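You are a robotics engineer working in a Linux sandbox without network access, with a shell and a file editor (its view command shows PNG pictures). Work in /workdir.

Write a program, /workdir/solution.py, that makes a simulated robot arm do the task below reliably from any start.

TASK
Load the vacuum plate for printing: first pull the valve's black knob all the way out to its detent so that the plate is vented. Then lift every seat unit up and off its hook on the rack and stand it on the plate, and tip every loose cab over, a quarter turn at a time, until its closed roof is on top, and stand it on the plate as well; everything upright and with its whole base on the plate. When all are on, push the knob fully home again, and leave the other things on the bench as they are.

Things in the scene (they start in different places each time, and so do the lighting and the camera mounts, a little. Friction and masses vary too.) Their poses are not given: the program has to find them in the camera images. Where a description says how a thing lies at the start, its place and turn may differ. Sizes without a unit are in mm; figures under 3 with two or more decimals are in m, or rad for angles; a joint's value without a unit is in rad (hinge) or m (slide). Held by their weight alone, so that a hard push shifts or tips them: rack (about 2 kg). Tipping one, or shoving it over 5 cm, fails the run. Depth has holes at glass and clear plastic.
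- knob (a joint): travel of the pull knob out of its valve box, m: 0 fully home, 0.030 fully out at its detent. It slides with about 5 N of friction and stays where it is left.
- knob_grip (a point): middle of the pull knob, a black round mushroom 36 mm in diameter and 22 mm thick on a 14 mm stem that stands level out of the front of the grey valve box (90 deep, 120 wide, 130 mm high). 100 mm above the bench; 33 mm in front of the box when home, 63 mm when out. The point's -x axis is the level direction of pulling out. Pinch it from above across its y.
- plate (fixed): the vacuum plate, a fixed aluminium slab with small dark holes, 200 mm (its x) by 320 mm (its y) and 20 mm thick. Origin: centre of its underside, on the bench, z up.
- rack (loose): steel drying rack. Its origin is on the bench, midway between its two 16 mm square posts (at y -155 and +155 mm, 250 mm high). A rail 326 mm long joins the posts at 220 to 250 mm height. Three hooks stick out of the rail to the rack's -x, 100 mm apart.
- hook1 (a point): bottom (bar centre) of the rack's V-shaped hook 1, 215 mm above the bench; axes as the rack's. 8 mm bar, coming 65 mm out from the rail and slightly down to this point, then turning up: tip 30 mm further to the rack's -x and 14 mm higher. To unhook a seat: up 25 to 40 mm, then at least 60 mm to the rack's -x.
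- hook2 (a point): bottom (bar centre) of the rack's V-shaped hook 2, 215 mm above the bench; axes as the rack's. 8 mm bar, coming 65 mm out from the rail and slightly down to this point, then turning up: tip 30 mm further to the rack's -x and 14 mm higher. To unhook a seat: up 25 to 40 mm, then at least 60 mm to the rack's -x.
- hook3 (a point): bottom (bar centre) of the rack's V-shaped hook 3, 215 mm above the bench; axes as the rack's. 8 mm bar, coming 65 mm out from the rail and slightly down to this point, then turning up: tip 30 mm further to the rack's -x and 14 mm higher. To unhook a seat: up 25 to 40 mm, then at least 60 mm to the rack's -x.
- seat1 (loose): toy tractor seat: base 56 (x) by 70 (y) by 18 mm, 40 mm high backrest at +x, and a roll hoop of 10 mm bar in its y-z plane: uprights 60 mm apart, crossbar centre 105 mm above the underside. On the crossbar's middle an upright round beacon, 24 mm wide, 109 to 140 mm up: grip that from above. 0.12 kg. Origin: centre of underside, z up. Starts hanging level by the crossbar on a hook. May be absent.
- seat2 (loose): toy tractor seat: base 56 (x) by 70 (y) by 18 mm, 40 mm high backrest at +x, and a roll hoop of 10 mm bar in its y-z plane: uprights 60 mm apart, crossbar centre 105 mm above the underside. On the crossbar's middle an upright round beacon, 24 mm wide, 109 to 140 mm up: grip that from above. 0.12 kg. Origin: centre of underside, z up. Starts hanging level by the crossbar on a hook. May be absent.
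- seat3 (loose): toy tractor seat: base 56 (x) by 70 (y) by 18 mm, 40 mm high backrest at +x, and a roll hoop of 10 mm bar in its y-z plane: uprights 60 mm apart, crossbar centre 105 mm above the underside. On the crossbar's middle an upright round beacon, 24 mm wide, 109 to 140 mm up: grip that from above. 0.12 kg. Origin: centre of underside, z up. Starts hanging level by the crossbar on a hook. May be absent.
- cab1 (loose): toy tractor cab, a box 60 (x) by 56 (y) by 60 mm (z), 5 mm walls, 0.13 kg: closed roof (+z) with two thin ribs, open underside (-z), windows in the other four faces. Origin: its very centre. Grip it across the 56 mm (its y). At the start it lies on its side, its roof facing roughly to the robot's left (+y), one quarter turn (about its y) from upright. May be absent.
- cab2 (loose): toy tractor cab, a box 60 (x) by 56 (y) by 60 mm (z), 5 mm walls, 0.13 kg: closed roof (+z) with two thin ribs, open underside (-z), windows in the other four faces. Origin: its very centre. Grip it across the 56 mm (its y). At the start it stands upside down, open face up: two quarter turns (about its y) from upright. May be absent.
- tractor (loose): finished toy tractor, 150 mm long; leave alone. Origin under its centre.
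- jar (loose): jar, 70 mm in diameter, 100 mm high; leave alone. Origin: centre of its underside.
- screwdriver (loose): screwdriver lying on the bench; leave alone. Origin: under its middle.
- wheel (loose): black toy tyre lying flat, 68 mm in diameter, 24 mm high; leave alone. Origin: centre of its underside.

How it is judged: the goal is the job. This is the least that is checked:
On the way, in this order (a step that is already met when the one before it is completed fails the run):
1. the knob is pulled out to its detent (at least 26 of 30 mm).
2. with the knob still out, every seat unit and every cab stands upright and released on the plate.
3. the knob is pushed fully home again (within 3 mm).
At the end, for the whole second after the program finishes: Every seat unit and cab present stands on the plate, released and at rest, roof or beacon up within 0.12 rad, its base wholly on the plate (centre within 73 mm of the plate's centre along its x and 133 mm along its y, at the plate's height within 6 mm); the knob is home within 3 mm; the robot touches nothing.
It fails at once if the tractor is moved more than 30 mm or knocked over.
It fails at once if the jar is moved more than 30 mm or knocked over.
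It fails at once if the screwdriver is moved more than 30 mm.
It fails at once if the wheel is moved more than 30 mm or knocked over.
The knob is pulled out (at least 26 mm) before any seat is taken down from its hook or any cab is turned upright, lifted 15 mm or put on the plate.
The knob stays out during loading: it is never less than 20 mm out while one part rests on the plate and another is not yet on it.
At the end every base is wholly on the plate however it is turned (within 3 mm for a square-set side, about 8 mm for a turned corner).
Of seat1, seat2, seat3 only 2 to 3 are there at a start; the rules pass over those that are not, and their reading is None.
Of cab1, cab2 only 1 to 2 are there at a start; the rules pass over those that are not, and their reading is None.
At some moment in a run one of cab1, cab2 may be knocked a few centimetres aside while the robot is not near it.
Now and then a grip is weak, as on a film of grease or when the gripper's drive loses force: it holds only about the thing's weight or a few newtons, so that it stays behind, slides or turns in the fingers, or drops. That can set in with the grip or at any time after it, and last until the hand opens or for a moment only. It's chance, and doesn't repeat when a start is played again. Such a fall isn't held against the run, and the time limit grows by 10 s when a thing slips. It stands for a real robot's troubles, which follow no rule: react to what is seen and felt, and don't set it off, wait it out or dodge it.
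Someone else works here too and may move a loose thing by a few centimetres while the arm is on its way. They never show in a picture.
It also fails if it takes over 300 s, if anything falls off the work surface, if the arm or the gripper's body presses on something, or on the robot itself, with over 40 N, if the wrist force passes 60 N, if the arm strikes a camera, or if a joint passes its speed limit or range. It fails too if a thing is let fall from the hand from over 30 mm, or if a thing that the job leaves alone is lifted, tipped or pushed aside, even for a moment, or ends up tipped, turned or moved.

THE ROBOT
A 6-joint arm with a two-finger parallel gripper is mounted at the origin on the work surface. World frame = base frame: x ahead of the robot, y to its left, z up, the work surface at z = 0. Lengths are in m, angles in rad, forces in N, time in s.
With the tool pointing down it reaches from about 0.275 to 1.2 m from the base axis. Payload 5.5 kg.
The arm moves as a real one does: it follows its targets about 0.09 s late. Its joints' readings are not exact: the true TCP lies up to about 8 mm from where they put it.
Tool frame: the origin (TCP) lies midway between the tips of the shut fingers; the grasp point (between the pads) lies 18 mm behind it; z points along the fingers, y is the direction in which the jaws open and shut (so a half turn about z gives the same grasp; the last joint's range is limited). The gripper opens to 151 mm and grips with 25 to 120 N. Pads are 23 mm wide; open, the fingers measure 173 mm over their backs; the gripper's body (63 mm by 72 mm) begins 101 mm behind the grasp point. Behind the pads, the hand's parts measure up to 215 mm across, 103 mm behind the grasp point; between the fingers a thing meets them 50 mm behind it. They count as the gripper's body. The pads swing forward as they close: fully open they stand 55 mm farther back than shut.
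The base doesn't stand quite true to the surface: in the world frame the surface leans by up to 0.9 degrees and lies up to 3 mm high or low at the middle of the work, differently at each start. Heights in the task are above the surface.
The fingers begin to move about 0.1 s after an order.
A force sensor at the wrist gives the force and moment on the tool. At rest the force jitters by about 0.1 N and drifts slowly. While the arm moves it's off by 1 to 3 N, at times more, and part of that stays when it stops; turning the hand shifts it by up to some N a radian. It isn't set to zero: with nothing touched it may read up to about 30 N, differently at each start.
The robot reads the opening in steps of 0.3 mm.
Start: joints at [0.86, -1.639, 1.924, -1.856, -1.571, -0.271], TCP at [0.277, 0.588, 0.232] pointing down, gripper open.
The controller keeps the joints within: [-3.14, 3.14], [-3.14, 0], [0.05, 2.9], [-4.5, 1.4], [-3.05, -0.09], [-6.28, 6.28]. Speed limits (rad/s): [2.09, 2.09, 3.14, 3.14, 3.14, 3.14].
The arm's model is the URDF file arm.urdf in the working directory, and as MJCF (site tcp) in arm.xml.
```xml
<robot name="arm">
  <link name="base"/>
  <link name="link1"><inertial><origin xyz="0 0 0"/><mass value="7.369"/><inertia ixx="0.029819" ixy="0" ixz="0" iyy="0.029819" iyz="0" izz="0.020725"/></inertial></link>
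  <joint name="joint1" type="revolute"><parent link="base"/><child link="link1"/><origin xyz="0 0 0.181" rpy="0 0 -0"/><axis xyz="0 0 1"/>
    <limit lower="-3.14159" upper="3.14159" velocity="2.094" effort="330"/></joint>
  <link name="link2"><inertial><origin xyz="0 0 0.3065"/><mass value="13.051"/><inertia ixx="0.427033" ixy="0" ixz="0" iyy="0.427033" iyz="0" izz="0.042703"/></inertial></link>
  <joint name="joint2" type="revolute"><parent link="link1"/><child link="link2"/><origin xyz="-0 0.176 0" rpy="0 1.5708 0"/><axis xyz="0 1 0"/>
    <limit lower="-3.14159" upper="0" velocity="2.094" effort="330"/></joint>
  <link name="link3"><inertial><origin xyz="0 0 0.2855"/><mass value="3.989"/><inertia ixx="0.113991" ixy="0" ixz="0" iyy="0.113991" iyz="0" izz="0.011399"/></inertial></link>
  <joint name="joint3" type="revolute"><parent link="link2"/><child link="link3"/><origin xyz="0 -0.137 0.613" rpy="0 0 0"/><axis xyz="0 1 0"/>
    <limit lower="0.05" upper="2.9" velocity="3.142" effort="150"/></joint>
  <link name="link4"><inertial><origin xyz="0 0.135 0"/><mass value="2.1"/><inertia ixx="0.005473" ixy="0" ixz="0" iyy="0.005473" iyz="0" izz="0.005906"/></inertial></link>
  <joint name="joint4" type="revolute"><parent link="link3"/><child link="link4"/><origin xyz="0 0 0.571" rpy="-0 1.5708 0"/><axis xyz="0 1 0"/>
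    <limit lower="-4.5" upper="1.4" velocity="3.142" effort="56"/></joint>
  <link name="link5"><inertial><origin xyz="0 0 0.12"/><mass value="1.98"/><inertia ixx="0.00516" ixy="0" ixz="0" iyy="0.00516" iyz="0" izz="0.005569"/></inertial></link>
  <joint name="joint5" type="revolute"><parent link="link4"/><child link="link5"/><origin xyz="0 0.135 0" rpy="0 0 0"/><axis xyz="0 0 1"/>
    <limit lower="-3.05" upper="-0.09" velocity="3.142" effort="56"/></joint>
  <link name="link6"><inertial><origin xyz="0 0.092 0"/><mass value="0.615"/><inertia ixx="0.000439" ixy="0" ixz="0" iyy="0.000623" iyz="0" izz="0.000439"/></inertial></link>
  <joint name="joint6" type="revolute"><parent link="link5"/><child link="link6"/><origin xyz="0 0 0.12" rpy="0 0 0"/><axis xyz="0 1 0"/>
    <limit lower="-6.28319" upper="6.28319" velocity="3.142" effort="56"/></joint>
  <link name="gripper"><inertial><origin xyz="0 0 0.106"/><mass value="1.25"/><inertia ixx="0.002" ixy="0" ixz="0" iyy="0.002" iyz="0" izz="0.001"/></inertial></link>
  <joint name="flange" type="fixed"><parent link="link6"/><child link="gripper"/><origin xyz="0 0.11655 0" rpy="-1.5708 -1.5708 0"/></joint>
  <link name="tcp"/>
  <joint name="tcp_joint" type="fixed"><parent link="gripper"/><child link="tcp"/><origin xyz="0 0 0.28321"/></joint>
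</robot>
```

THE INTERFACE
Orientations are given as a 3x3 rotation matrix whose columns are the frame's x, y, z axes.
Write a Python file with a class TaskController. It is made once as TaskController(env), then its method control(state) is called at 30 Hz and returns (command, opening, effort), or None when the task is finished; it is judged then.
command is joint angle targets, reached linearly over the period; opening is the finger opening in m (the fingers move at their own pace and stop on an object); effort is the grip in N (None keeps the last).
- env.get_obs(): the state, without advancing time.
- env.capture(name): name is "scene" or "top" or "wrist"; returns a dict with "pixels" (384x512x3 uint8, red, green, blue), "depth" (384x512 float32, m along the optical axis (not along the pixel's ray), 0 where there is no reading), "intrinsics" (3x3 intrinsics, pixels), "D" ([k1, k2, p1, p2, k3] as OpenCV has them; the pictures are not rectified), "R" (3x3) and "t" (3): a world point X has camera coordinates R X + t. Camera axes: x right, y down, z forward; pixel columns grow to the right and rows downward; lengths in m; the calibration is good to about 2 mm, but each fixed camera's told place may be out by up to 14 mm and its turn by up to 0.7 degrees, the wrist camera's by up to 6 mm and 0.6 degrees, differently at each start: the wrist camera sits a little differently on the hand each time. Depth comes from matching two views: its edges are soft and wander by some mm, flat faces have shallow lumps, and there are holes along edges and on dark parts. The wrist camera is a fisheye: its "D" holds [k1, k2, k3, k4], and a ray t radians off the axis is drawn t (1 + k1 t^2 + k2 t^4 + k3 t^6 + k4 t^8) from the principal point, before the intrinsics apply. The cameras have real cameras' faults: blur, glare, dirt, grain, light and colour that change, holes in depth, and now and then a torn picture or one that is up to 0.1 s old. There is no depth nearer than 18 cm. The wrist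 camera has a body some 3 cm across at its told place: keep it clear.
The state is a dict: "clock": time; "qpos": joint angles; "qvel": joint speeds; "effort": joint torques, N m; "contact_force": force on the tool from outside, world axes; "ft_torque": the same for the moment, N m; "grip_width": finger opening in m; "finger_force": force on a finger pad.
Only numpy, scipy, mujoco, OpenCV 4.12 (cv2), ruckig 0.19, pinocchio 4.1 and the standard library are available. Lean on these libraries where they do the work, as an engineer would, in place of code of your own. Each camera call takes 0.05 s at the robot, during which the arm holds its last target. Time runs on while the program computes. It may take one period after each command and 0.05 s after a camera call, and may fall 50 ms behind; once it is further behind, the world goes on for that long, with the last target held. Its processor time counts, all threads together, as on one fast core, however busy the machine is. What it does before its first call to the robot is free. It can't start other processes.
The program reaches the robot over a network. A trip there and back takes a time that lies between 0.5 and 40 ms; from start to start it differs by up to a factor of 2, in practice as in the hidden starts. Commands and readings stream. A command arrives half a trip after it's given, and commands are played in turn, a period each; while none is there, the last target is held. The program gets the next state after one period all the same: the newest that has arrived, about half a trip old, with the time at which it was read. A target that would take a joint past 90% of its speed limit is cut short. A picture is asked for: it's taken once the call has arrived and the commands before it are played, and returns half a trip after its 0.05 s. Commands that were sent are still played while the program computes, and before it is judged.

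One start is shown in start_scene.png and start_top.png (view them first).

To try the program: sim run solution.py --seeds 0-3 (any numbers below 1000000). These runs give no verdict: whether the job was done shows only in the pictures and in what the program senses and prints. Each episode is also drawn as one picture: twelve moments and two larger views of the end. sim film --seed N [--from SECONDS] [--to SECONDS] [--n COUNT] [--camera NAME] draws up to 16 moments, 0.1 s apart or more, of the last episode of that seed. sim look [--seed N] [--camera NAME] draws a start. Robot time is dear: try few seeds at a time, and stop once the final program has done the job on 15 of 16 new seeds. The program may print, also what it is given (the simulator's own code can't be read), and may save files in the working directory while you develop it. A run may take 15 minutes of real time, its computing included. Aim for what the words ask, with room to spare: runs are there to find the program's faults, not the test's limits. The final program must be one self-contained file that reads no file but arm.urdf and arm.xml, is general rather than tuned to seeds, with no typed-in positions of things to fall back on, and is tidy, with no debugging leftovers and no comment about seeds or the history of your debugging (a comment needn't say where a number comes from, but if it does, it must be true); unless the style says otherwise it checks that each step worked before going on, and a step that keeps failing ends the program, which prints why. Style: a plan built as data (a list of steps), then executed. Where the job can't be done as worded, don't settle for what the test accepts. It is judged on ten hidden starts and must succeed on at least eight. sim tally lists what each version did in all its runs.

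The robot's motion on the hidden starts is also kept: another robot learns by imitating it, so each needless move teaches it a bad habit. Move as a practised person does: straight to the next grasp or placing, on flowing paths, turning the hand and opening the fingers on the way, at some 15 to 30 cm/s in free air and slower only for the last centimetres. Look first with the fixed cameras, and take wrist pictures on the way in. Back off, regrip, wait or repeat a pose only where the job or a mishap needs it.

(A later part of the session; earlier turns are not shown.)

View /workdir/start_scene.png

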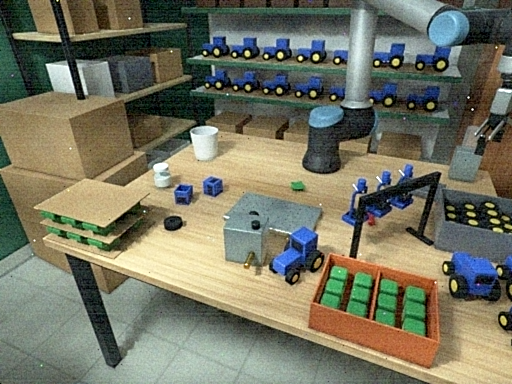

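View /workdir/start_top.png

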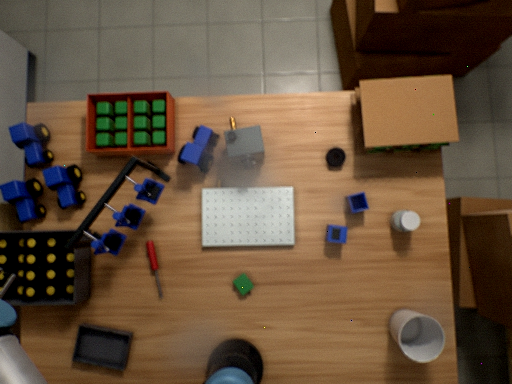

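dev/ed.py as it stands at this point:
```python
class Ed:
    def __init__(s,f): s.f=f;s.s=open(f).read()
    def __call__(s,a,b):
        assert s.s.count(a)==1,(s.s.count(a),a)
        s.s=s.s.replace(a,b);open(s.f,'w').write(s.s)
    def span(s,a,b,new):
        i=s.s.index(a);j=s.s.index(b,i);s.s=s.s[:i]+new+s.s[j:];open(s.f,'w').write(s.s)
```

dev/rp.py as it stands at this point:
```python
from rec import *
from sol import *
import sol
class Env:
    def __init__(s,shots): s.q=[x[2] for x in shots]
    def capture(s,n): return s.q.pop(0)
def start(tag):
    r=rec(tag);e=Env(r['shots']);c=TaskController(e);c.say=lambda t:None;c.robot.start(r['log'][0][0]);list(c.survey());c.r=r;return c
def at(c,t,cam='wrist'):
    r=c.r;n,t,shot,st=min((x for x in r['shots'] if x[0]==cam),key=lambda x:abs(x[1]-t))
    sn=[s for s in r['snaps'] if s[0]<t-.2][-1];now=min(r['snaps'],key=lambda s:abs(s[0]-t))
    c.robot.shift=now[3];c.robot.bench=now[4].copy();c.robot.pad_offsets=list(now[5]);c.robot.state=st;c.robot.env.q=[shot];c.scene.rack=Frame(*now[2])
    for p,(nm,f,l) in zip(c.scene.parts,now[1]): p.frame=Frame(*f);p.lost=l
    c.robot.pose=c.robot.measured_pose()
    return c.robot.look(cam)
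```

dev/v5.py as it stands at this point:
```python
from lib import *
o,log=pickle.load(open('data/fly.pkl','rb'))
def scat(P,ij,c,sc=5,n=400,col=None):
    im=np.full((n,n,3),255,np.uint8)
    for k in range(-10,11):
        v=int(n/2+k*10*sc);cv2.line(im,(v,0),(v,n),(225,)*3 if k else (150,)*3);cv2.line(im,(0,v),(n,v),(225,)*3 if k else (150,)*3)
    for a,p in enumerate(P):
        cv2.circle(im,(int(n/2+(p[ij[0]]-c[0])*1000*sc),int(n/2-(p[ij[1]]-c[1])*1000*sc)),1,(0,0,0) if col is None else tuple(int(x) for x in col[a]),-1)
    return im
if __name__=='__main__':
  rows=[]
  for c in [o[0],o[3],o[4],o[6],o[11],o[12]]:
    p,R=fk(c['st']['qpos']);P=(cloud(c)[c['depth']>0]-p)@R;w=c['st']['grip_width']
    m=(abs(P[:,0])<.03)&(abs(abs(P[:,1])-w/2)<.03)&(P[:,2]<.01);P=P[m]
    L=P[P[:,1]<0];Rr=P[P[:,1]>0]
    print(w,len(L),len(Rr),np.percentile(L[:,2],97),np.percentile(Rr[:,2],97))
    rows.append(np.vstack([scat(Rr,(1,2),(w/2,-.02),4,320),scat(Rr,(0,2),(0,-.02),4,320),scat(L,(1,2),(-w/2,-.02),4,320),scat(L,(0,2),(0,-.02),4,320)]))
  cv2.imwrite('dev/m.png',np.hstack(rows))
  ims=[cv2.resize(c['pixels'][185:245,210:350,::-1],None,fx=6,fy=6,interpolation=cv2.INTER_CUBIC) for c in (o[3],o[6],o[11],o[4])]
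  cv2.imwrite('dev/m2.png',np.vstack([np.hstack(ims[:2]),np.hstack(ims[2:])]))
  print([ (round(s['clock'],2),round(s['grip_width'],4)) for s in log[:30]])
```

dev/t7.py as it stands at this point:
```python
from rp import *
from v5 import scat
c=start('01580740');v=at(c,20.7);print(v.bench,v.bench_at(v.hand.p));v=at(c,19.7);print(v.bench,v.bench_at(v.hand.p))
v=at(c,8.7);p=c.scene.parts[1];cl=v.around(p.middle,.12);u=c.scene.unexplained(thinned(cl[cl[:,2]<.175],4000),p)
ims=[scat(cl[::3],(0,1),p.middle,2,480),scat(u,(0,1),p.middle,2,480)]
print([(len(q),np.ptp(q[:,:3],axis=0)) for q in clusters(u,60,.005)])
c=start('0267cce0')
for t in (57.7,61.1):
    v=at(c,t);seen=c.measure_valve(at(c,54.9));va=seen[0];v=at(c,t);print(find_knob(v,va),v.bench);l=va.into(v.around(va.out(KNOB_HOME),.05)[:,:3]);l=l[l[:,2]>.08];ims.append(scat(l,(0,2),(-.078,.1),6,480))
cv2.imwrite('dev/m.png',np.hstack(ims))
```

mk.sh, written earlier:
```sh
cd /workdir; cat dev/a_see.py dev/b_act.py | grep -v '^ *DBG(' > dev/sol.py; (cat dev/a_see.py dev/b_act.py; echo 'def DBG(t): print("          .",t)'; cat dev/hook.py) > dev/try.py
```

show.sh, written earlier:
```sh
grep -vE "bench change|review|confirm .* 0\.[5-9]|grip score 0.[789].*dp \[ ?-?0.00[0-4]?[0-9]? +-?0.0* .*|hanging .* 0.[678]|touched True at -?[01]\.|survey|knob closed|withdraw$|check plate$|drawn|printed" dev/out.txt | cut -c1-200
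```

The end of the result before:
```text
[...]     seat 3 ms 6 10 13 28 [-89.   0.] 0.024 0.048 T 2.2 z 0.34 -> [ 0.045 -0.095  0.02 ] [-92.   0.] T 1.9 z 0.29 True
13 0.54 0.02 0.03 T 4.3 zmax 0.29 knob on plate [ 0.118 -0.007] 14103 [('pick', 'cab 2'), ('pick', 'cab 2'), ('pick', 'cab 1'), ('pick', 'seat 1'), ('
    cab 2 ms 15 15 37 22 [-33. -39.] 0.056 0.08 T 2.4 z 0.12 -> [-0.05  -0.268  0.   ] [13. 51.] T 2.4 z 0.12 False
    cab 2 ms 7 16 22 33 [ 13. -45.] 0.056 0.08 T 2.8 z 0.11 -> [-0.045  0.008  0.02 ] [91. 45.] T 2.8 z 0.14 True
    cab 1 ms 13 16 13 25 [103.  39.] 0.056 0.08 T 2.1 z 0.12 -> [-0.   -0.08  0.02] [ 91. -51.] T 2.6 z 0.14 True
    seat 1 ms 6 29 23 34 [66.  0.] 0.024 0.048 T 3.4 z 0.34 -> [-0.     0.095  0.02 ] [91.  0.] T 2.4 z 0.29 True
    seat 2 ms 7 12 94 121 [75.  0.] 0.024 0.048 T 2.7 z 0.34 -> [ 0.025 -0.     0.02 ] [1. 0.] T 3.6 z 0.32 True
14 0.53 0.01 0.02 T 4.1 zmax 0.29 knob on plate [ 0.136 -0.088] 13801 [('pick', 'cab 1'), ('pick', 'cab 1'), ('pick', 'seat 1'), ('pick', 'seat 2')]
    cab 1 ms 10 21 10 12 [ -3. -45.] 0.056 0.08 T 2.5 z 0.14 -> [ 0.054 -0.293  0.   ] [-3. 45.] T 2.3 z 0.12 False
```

```bash
cd /workdir/dev; python3 - <<'E'
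from ed import Ed
R=Ed('b_act.py')
R('''        enter = 0.1 * UP
''','''        enter = 0.1 * UP
        if self.knob_view is not None:
            robot.register(self.knob_view, scene.knob.p)
''')
R('''        view = robot.look("wrist")
        knob = find_knob(view, scene.valve)
        if knob is None:''','''        view = self.knob_view = robot.look("wrist")
        knob = find_knob(view, scene.valve)
        if knob is None:''')
R('''        self.knob_state = "home"

    def control''','''        self.knob_state = "home"
        self.knob_view = None         # gives the bench's height as the arm finds it at the knob

    def control''')
E
cd ..; sh dev/mk.sh; (cat dev/try.py; echo "VICTIMS=('seat 1','cab 1');WHEN=(0.5,1.6);SALT=0"; cat dev/drop.py) > dev/try_drop.py; sim run dev/try_drop.py --seeds 10-13 > dev/out.txt; sh dev/show.sh
```

```text
seed 10: ran (66.53 s, 0.38 s of it while the program computed)
  peaks (forces smoothed over 0.04 s; joint_speed as a share of its limit): {'wrist_N': 19.8, 'joint_speed': 0.79}; upsets: ['cab1 knocked at 18.8 s']
       0.0 s  found cab 1 (2 turns), cab 2 (1 turns), seat 1 (0 turns), seat 2 (0 turns), seat 3 (0 turns)
       0.0 s  pull knob
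              . knob error [-0.0004 -0.0003  0.    ] bench 0.0006
       7.0 s  knob moved 28.6 mm, end stop felt, seen 28.3 mm out
       7.0 s  pick: cab 2
              . locate cab 2 0.86 n 1615 d [ 0.001 -0.001  0.   ] up [-0.2  1.   0. ]
      10.2 s  put down: cab 2
      12.5 s  put down: cab 2: the grip went weak
      12.5 s  find: cab 2
              . locate cab 2 0.90 n 3263 d [ 0.     0.002 -0.   ] up [-0.2  1.   0. ]
      13.1 s  cab 2 is at [ 0.479 -0.234  0.03 ], 1 turns from upright
      13.1 s  pick: cab 2
      13.7 s  put down: cab 2
              . place [ 0.045 -0.025  0.02 ] [-91.  44.]
      17.1 s  pick: cab 1
              . locate cab 1 0.68 n 1611 d [-0.001  0.002  0.   ] up [-0.  0. -1.]
              . locate cab 2 0.57 n 388 d [ 0.047 -0.009  0.   ] up [0. 0. 1.]
      21.9 s  pick: cab 1: cab 2 is no longer in its place on the plate
      21.9 s  put down: cab 1
    DROP cab 1 22.8 [ 0.337 -0.348  0.067 -4.37  -0.24 ]
      22.9 s  put down: cab 1: the grip faltered
      23.3 s  find: cab 1
              . locate cab 1 0.74 n 1677 d [ 0.013 -0.039 -0.039] up [ 0.  0. -1.]
      23.9 s  cab 1 is at [ 0.353 -0.387  0.03 ], 2 turns from upright
      23.9 s  pick: cab 2
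              . locate cab 2 0.85 n 1573 d [-0.005 -0.003  0.   ] up [0. 0. 1.]
      27.4 s  put down: cab 2
              . place [ 0.045 -0.025  0.02 ] [-271.    0.]
      29.6 s  pick: cab 1
              . locate cab 1 0.56 n 1584 d [-0. -0.  0.] up [-0.  0. -1.]
      33.7 s  put down: cab 1
      35.8 s  put down: cab 1: the grip went weak
      35.8 s  find: cab 1
              . locate cab 1 0.68 n 2924 d [ 0.001 -0.001  0.   ] up [ 0.  0. -1.]
      36.4 s  cab 1 is at [ 0.353 -0.388  0.03 ], 2 turns from upright
      36.4 s  pick: cab 1
      37.0 s  put down: cab 1
              . place [-0.067 -0.47   0.   ] [-267.   45.]
      39.6 s  pick: cab 1
      41.6 s  put down: cab 1
              . place [-0.   -0.1   0.02] [-91.  46.]
      45.9 s  pick: seat 2
      49.4 s  put down: seat 2
              . grip score 0.86 n 1445 dp [0.0001 0.0002 0.0001] ang [-0.   0.  -0.1]
              . place [-0.045 -0.025  0.02 ] [-91.   0.]
      52.0 s  pick: seat 3
      54.9 s  put down: seat 3
              . grip score 0.83 n 1516 dp [-0.0002 -0.0001 -0.0001] ang [ 0.1 -0.   0.1]
              . place [0.045 0.05  0.02 ] [-91.  -0.]
      57.7 s  pick: seat 1
      60.3 s  put down: seat 1
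    DROP seat 1 61.4 [ 0.521  0.13   0.317 -1.558  0.   ]
      61.5 s  put down: seat 1: the grip faltered
      61.9 s  find: seat 1
              . locate seat 1 0.68 n 795 d [ 0.062  0.065 -0.158] up [ 0.9 -0.5 -0.1]
      62.5 s  seat 1 is at [0.555 0.195 0.03 ], 1 turns from upright
      62.5 s  pick: seat 1
              . locate seat 1 0.30 n 450 d [ 0.114 -0.047  0.025] up [-0.8 -0.6 -0.2]
              . locate seat 1 0.47 n 556 d [ 0.072 -0.045  0.015] up [ 0.4 -0.8 -0.4]
      65.0 s  pick: seat 1: there is no room for the hand round it
      65.0 s  pick: seat 1
      65.0 s  pick: seat 1: there is no room for the hand round it
      65.0 s  pick: seat 1
      65.0 s  pick: seat 1: there is no room for the hand round it
      65.0 s  pick: seat 1
      65.0 s  pick: seat 1: there is no room for the hand round it
      65.0 s  pick: seat 1
      65.0 s  pick: seat 1: there is no room for the hand round it
      65.0 s  pick: seat 1
      65.0 s  pick: seat 1: there is no room for the hand round it
      65.0 s  giving up: 'pick: seat 1' has failed 6 times, last because there is no room for the hand round it
    WEAK [10.4, 22.9, 33.9, 61.5] maxcpu [(266, 13.1), (329, 23.9), (524, 65.0), (1217, 0.0)]
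    REC 011153cd [-0.0042 -0.0036  0.0017] 16
seed 11: ran (58.51 s, 0.17 s of it while the program computed)
  peaks (forces smoothed over 0.04 s; joint_speed as a share of its limit): {'wrist_N': 33.64, 'joint_speed': 0.74}; upsets: ['cab2 knocked at 32.3 s']
       0.0 s  found cab 1 (2 turns), seat 1 (0 turns), seat 2 (0 turns), seat 3 (0 turns)
       0.0 s  pull knob
              . knob error [-0.001   0.0005  0.    ] bench 0.0008
       7.0 s  knob moved 29.0 mm, end stop felt, seen 28.6 mm out
       7.0 s  pick: cab 1
              . locate cab 1 0.81 n 1434 d [-0.004  0.003  0.   ] up [ 0.  0. -1.]
      10.7 s  put down: cab 1
    DROP cab 1 11.4 [ 0.499 -0.426  0.067 -1.789 -0.372]
      11.5 s  put down: cab 1: the grip faltered
      11.9 s  put down: cab 1
              . grip score 0.72 n 1864 dp [-0.011  -0.      0.0401] ang [-43.    9.6  -0. ]
              . place [-0.059  0.256  0.   ] [-102.   -1.]
      14.3 s  put down: cab 1: it now needs 2 more quarter turns, not 1
      14.3 s  pick: cab 1
              . locate cab 1 0.83 n 1415 d [-0.001 -0.002 -0.   ] up [ 0.  0. -1.]
      17.3 s  put down: cab 1
              . grip score 0.65 n 1996 dp [ 0.0002 -0.     -0.0007] ang [-0.1 -0.   0. ]
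              . place [-0.056  0.259  0.   ] [-74.  45.]
      19.9 s  pick: cab 1
      21.9 s  put down: cab 1
              . place [0.   0.08 0.02] [-90.  44.]
      25.2 s  pick: seat 1
      28.9 s  put down: seat 1
    DROP seat 1 30.0 [ 0.471 -0.023  0.275 -1.793  0.   ]
      30.1 s  put down: seat 1: the grip faltered
      30.5 s  find: seat 1
              . locate seat 1 0.63 n 923 d [ 0.113 -0.075 -0.139] up [ 0. -0.  1.]
      31.1 s  seat 1 is at [ 0.589 -0.125  0.   ], 0 turns from upright
      31.1 s  pick: seat 1
              . locate seat 1 0.82 n 742 d [ 0.001 -0.001 -0.   ] up [0. 0. 1.]
      33.4 s  put down: seat 1
              . grip score 0.83 n 1640 dp [-0.0004  0.0003 -0.0004] ang [0.6 0.  0.8]
              . place [-0.045 -0.008  0.02 ] [-90.  -0.]
      35.9 s  pick: seat 2
              . locate cab 1 0.57 n 366 d [-0.013  0.024  0.   ] up [ 0. -0.  1.]
      39.2 s  put down: seat 2
              . grip score 0.85 n 1608 dp [ 0.0003 -0.0001  0.0001] ang [-0.7 -0.   0.7]
              . place [-0.    -0.095  0.02 ] [-90.   1.]
      42.2 s  pick: seat 3
      45.5 s  put down: seat 3
              . grip score 0.85 n 1294 dp [ 0.0003 -0.0003  0.0002] ang [-0.8 -0.   0.8]
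      48.7 s  put down: seat 3: the hand met something
      48.7 s  put down: seat 3
              . grip score 0.85 n 1385 dp [ 0.0141 -0.0002 -0.0031] ang [-6.7 -0.   1.9]
              . grip score 0.85 n 1505 dp [-0.0003  0.0003  0.0001] ang [ 0.1 -0.   0.3]
              . place [ 0.045 -0.008  0.02 ] [-92.   7.]
      51.0 s  push knob
              . knob error [0.0011 0.0006 0.    ] bench -0.0006
      56.1 s  knob moved 30.2 mm, end stop felt, seen -0.1 mm out
      57.0 s  done
    WEAK [11.5, 30.1] maxcpu [(187, 51.0), (196, 45.5), (321, 31.1), (887, 0.0)]
    REC 0267cce0 [-0.0059  0.0028  0.0019] 11
seed 12: ran (65.18 s, 0.62 s of it while the program computed)
  peaks (forces smoothed over 0.04 s; joint_speed as a share of its limit): {'wrist_N': 18.95, 'joint_speed': 0.83}; upsets: ['cab1 knocked at 25.2 s']
       0.0 s  found cab 1 (1 turns), cab 2 (2 turns), seat 1 (0 turns), seat 2 (0 turns), seat 3 (0 turns)
       0.0 s  pull knob
              . knob error [ 0.0003 -0.001   0.    ] bench 0.0012
       7.0 s  knob moved 28.6 mm, end stop felt, seen 22.2 mm out
       7.0 s  pull knob: the knob is not at its end stop
       7.0 s  pull knob
              . knob error [ 0.0016 -0.0006  0.    ] bench 0.0018
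      10.2 s  knob moved 0.4 mm, end stop felt, seen 23.2 mm out
      10.2 s  pull knob: the knob is not at its end stop
      10.2 s  pull knob
              . knob error [ 0.0015 -0.0008  0.    ] bench 0.0018
      13.6 s  knob moved 0.5 mm, end stop felt, seen 30.4 mm out
      13.6 s  pick: cab 2
              . locate cab 2 0.75 n 1096 d [-0.001  0.002  0.   ] up [-0.  0. -1.]
              . confirm cab 1 0.43 n 201 d [0.0002 0.0015 0.    ]
              . locate cab 1 0.31 n 274 d [0.002 0.003 0.   ] up [-0.7  0.7  0. ]
      18.8 s  put down: cab 2
              . place [-0.1    0.315  0.   ] [ 9. 48.]
      21.6 s  pick: cab 2
      23.6 s  put down: cab 2
              . place [-0.045 -0.008  0.02 ] [-2. 45.]
      27.6 s  pick: cab 1
              . locate cab 1 0.87 n 1532 d [0.071 0.013 0.   ] up [-0.5  0.8  0. ]
      31.9 s  put down: cab 1
    DROP cab 1 33.4 [ 0.539 -0.142  0.128 -1.493  0.49 ]
      33.5 s  put down: cab 1: the grip faltered
      33.9 s  find: cab 1
              . locate cab 1 0.42 n 62 d [ 0.061  0.345 -0.104] up [-0.  0. -1.]
      34.6 s  cab 1 is at [0.597 0.211 0.03 ], 2 turns from upright
      34.6 s  pick: cab 1
      38.2 s  pick: cab 1: it is no longer there
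      38.2 s  find: cab 1
              . locate cab 1 0.63 n 85 d [ 0.166 -0.137  0.005] up [ 0.4 -0.   0.9]
      39.0 s  cab 1 is at [0.762 0.075 0.035], 0 turns from upright
      39.0 s  pick: seat 1
      42.0 s  put down: seat 1
    DROP seat 1 43.0 [0.541 0.095 0.277 1.555 0.   ]
      43.1 s  put down: seat 1: the grip faltered
      43.5 s  find: seat 1
              . locate seat 1 0.78 n 1071 d [ 0.033 -0.009 -0.086] up [0.8 0.6 0. ]
      44.1 s  seat 1 is at [0.56  0.06  0.054], 1 turns from upright
      44.1 s  pick: seat 1
              . locate seat 1 0.83 n 1222 d [ 0.003 -0.001  0.   ] up [0.8 0.7 0. ]
              . confirm cab 1 0.15 n 62 d [0.0128 0.0052 0.    ]
      47.8 s  put down: seat 1
              . place [ 0.045 -0.008  0.02 ] [268.  46.]
      51.6 s  pick: seat 2
      54.9 s  put down: seat 2
              . grip score 0.86 n 1654 dp [ 0.0008 -0.0003 -0.    ] ang [-0.8  0.   0.2]
              . place [-0.045 -0.095  0.02 ] [268.   1.]
      57.7 s  pick: seat 3
      60.6 s  put down: seat 3
              . grip score 0.84 n 1666 dp [ 0.0011 -0.0005  0.    ] ang [-1.  0. -0.]
              . place [ 0.045 -0.095  0.02 ] [268.   1.]
      63.5 s  pick: cab 1
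      63.5 s  pick: cab 1: there is no room for the hand round it
      63.5 s  pick: cab 1
      63.5 s  pick: cab 1: there is no room for the hand round it
      63.5 s  pick: cab 1
      63.5 s  pick: cab 1: there is no room for the hand round it
      63.5 s  pick: cab 1
      63.5 s  pick: cab 1: there is no room for the hand round it
      63.5 s  pick: cab 1
      63.5 s  pick: cab 1: there is no room for the hand round it
      63.5 s  giving up: 'pick: cab 1' has failed 6 times, last because there is no room for the hand round it
    WEAK [33.5, 43.1] maxcpu [(443, 39.0), (471, 44.1), (881, 63.5), (1094, 0.0)]
    REC 01580740 [ 0.0014 -0.0001 -0.0021] 19
seed 13: stopped at 75.97 s: the program stopped with an error, or used up its computing time (75.97 s, 0.22 s of it while the program computed)
  peaks (forces smoothed over 0.04 s; joint_speed as a share of its limit): {'wrist_N': 18.53, 'joint_speed': 0.69}; upsets: ['cab1 was moved 32 mm at 11.2 s', 'cab1 knocked at 53.3 s']
    Traceback (most recent call last):
      File "/workdir/dev/try_drop.py", line 1814, in control
        r=super().control(st)
      File "/workdir/dev/try_drop.py", line 1802, in control
        _pk.dump(dict(shots=s.shots,log=s.log,txt=s.txt,snaps=s.snaps),open(f'/workdir/data/r_{tag}.pkl','wb'));print('REC',tag,np.round(np.median(s.robot.pad_offsets,axis=0),4) if s.robot.pad_offsets
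        ~~~~~~~~^^^^^^^^^^^^^^^^^^^^^^^^^^^^^^^^^^^^^^^^^^^^^^^^^^^^^^^^^^^^^^^^^^^^^^^^^^^^^^^^^^^^^^^^^^^^^^^
    OSError: [Errno 27] File too large
       0.0 s  found cab 1 (1 turns), cab 2 (2 turns), seat 1 (0 turns), seat 2 (0 turns)
       0.0 s  pull knob
              . knob error [-0.0003 -0.0006  0.    ] bench 0.0007
       7.0 s  knob moved 30.0 mm, end stop felt, seen 22.1 mm out
       7.0 s  pull knob: the knob is not at its end stop
       7.0 s  pull knob
              . knob error [ 0.0003 -0.0005  0.    ] bench 0.0013
      10.2 s  knob moved 0.5 mm, end stop felt, seen 29.9 mm out
      10.2 s  pick: cab 2
              . locate cab 2 0.80 n 1622 d [-0.001  0.008  0.   ] up [ 0.  0. -1.]
      13.6 s  put down: cab 2
              . place [-0.054 -0.259  0.   ] [12. 50.]
      16.2 s  pick: cab 2
              . locate cab 1 0.23 n 424 d [-0.01  -0.022  0.   ] up [-0.2  1.   0. ]
      18.3 s  put down: cab 2
      20.7 s  put down: cab 2: the grip went weak
      20.7 s  find: cab 1
              . locate cab 1 0.90 n 3411 d [ 0.127 -0.007  0.   ] up [-1.  -0.2  0. ]
      21.3 s  cab 1 is at [ 0.521 -0.395  0.03 ], 1 turns from upright
      21.3 s  find: cab 2
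              . locate cab 2 0.26 n 284 d [-0.147 -0.009  0.   ] up [0. 0. 1.]
              . locate cab 2 0.25 n 160 d [-0.133 -0.01   0.   ] up [-0.7 -0.7  0. ]
              . locate cab 2 0.71 n 666 d [-0.148 -0.016  0.   ] up [-0.2  1.   0. ]
      24.6 s  cab 2 is at [ 0.372 -0.409  0.03 ], 1 turns from upright
      24.6 s  pick: cab 1
              . locate cab 1 0.86 n 1629 d [ 0.001 -0.001  0.   ] up [-1.  -0.2  0. ]
              . confirm cab 2 0.49 n 254 d [ 0.0016 -0.0015  0.    ]
      28.1 s  put down: cab 1
    DROP cab 1 29.5 [ 0.524 -0.246  0.118  1.052  0.174]
      29.6 s  put down: cab 1: the grip faltered
      30.0 s  find: cab 1
              . locate cab 1 0.89 n 2667 d [ 0.073  0.012 -0.075] up [ 0.9 -0.4  0. ]
      30.6 s  cab 1 is at [ 0.597 -0.221  0.048], 1 turns from upright
      30.6 s  pick: cab 1
              . locate cab 1 0.79 n 1805 d [0.003 0.003 0.   ] up [ 0.9 -0.4  0. ]
      34.2 s  put down: cab 1
              . place [-0.045  0.008  0.02 ] [181.  27.]
      37.6 s  pick: cab 2
              . locate cab 2 0.86 n 1637 d [0.004 0.002 0.   ] up [-0.2  1.   0. ]
      41.0 s  put down: cab 2
              . grip score 0.65 n 1988 dp [-0.0012  0.      0.0001] ang [0.2 0.  0. ]
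              . place [ 0.   -0.08  0.02] [ 91. -51.]
      44.5 s  pick: seat 1
      48.7 s  put down: seat 1
    DROP seat 1 50.0 [0.532 0.115 0.274 1.4   0.   ]
      50.1 s  put down: seat 1: the grip faltered
      50.5 s  find: seat 1
              . locate seat 1 0.76 n 1143 d [-0.068 -0.012 -0.11 ] up [-0.8 -0.6 -0.1]
      51.1 s  seat 1 is at [0.471 0.075 0.03 ], 1 turns from upright
      51.1 s  pick: seat 1
              . locate seat 1 0.82 n 2557 d [-0.001 -0.001  0.001] up [-0.8 -0.6 -0.1]
              . locate cab 2 0.58 n 373 d [0.012 0.036 0.   ] up [-0.  0.  1.]
      54.0 s  put down: seat 1
              . grip score 0.89 n 1782 dp [0.0003 0.0002 0.0034] ang [-1.5  0.8 -0. ]
              . place [-0.129  0.262  0.   ] [62.  6.]
              . touched True at -5.7 F [-0.1 -0.9  3. ]
      56.3 s  put down: seat 1: it now needs 1 more quarter turns, not 0
      56.3 s  pick: seat 1
      58.0 s  put down: seat 1
              . grip score 0.83 n 1983 dp [ 0.0036 -0.0009  0.0011] ang [ 6.6  0.2 -2. ]
              . place [-0.     0.095  0.02 ] [91. 52.]
      61.7 s  pick: seat 2
      65.5 s  put down: seat 2
              . grip score 0.85 n 1368 dp [-0.0001  0.0003  0.0004] ang [-0.5 -0.   0.7]
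              . place [-0.   -0.11  0.02] [91. -0.]
      70.3 s  push knob
              . knob error [ 0.0012 -0.0008  0.    ] bench -0.0005
      74.9 s  knob moved 30.2 mm, end stop felt, seen 0.1 mm out
      75.8 s  done
    WEAK [18.5, 29.6, 50.1] maxcpu [(315, 30.6), (321, 22.0), (416, 17.9), (1106, 0.0)]
4 run
```

```bash
cd /workdir; cat > dev/t7.py <<'E'
from rp import *
from v5 import scat
c=start('01580740');ims=[]
va=c.measure_valve(at(c,4.2))[0];c.scene.valve=Frame(va.R,c.scene.valve.p);va=c.scene.valve
for t in (7.0,10.2,13.6):
    v=at(c,t);print(find_knob(v,va),c.robot.state['grip_width']);l=va.into(v.around(va.out(KNOB_HOME),.07)[:,:3]);l=l[l[:,2]>.08];ims.append(np.vstack([scat(l,(0,2),(-.108,.1),6,400),scat(l,(0,1),(-.108,0),6,400)]))
cv2.imwrite('dev/m.png',np.hstack(ims))
r=rec('011153cd');sheet(r,61,66,out='dev/a.png',n=2,crop=(40,260,100,420))
r=rec('0267cce0');sheet(r,47,50,out='dev/b.png',n=2,crop=(40,260,100,420));trace(r,47.9,48.9,2)
r=rec('01580740');sheet(r,34,40,out='dev/c.png',n=2,crop=(40,260,100,420))
cv2.imwrite('dev/m2.png',np.hstack([cv2.imread(f'dev/{k}.png')[:792] for k in 'abc']))
E
python3 dev/t7.py; sim film --seed 12 --from 33.2 --to 38 --n 6 --camera top
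```

View /workdir/dev/m.png

View /workdir/dev/m2.png

```text
[-0.1002 -0.      0.1   ] 0.061985000000000005
[-0.1017  0.0001  0.1   ] 0.061985000000000005
[-0.1083  0.0007  0.1   ] 0.061985000000000005
47.92 cmd [ 403.4 -144.3  264.4] [-90.   0.] meas [ 414.3 -142.4  281.6] F [ 1.  -0.6  1.2] w 22.3 ff 25.5 cpu 0
47.99 cmd [ 403.4 -144.3  249.1] [-90.   0.] meas [ 414.6 -143.3  269.3] F [0.3 1.4 0.6] w 22.3 ff 25.5 cpu 0
48.06 cmd [ 403.4 -144.3  237.3] [-90.   0.] meas [ 414.6 -143.3  254.2] F [-1.   0.  -1.6] w 22.3 ff 25.5 cpu 0
48.12 cmd [ 403.4 -144.3  228.7] [-90.   0.] meas [ 414.4 -143.1  239.8] F [-0.4  0.6 -3. ] w 22.3 ff 25.5 cpu 0
48.26 cmd [ 403.4 -144.3  220.7] [-90.   0.] meas [ 413.9 -142.7  221.9] F [-0.8  0.8 -2. ] w 22.3 ff 25.5 cpu 17
48.33 cmd [ 403.3 -144.8  213.2] [-90.   0.] meas [ 414.4 -143.1  218.3] F [-0.  -0.7  2.7] w 22.3 ff 25.5 cpu 0
48.39 cmd [ 403.2 -145.4  205.3] [-90.   0.] meas [ 414.5 -143.3  211.6] F [0.4 0.9 1.1] w 22.3 ff 25.5 cpu 2
48.46 cmd [ 403.1 -145.8  197.4] [-90.   1.] meas [ 414.3 -143.6  203.7] F [-0.7  0.  -0.4] w 22.3 ff 25.5 cpu 1
48.52 cmd [ 403.8 -145.1  211.1] [-90.   0.] meas [ 415.8 -145.1  198.2] F [-0.1  4.6 22.8] w 22.5 ff 30.1 cpu 2
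48.59 cmd [ 403.8 -145.1  211.1] [-90.   0.] meas [ 414.3 -144.   197.7] F [-0.1  1.4 -5.7] w 22.3 ff 27.0 cpu 1
48.66 cmd [ 403.8 -145.1  211.1] [-90.   0.] meas [ 414.8 -144.   201.7] F [ 0.4 -0.3 -1.9] w 22.3 ff 27.1 cpu 0
48.78 cmd [ 403.8 -145.1  211.3] [-90.   0.] meas [ 414.9 -143.9  202.8] F [ 0.4 -0.6 -3. ] w 22.3 ff 27.1 cpu 1
48.85 cmd [ 403.8 -145.1  212.9] [-90.   0.] meas [ 414.8 -143.8  202.8] F [ 0.2 -0.6 -3. ] w 22.3 ff 27.1 cpu 0
picture: /workdir/pics/part_1_12.png
```

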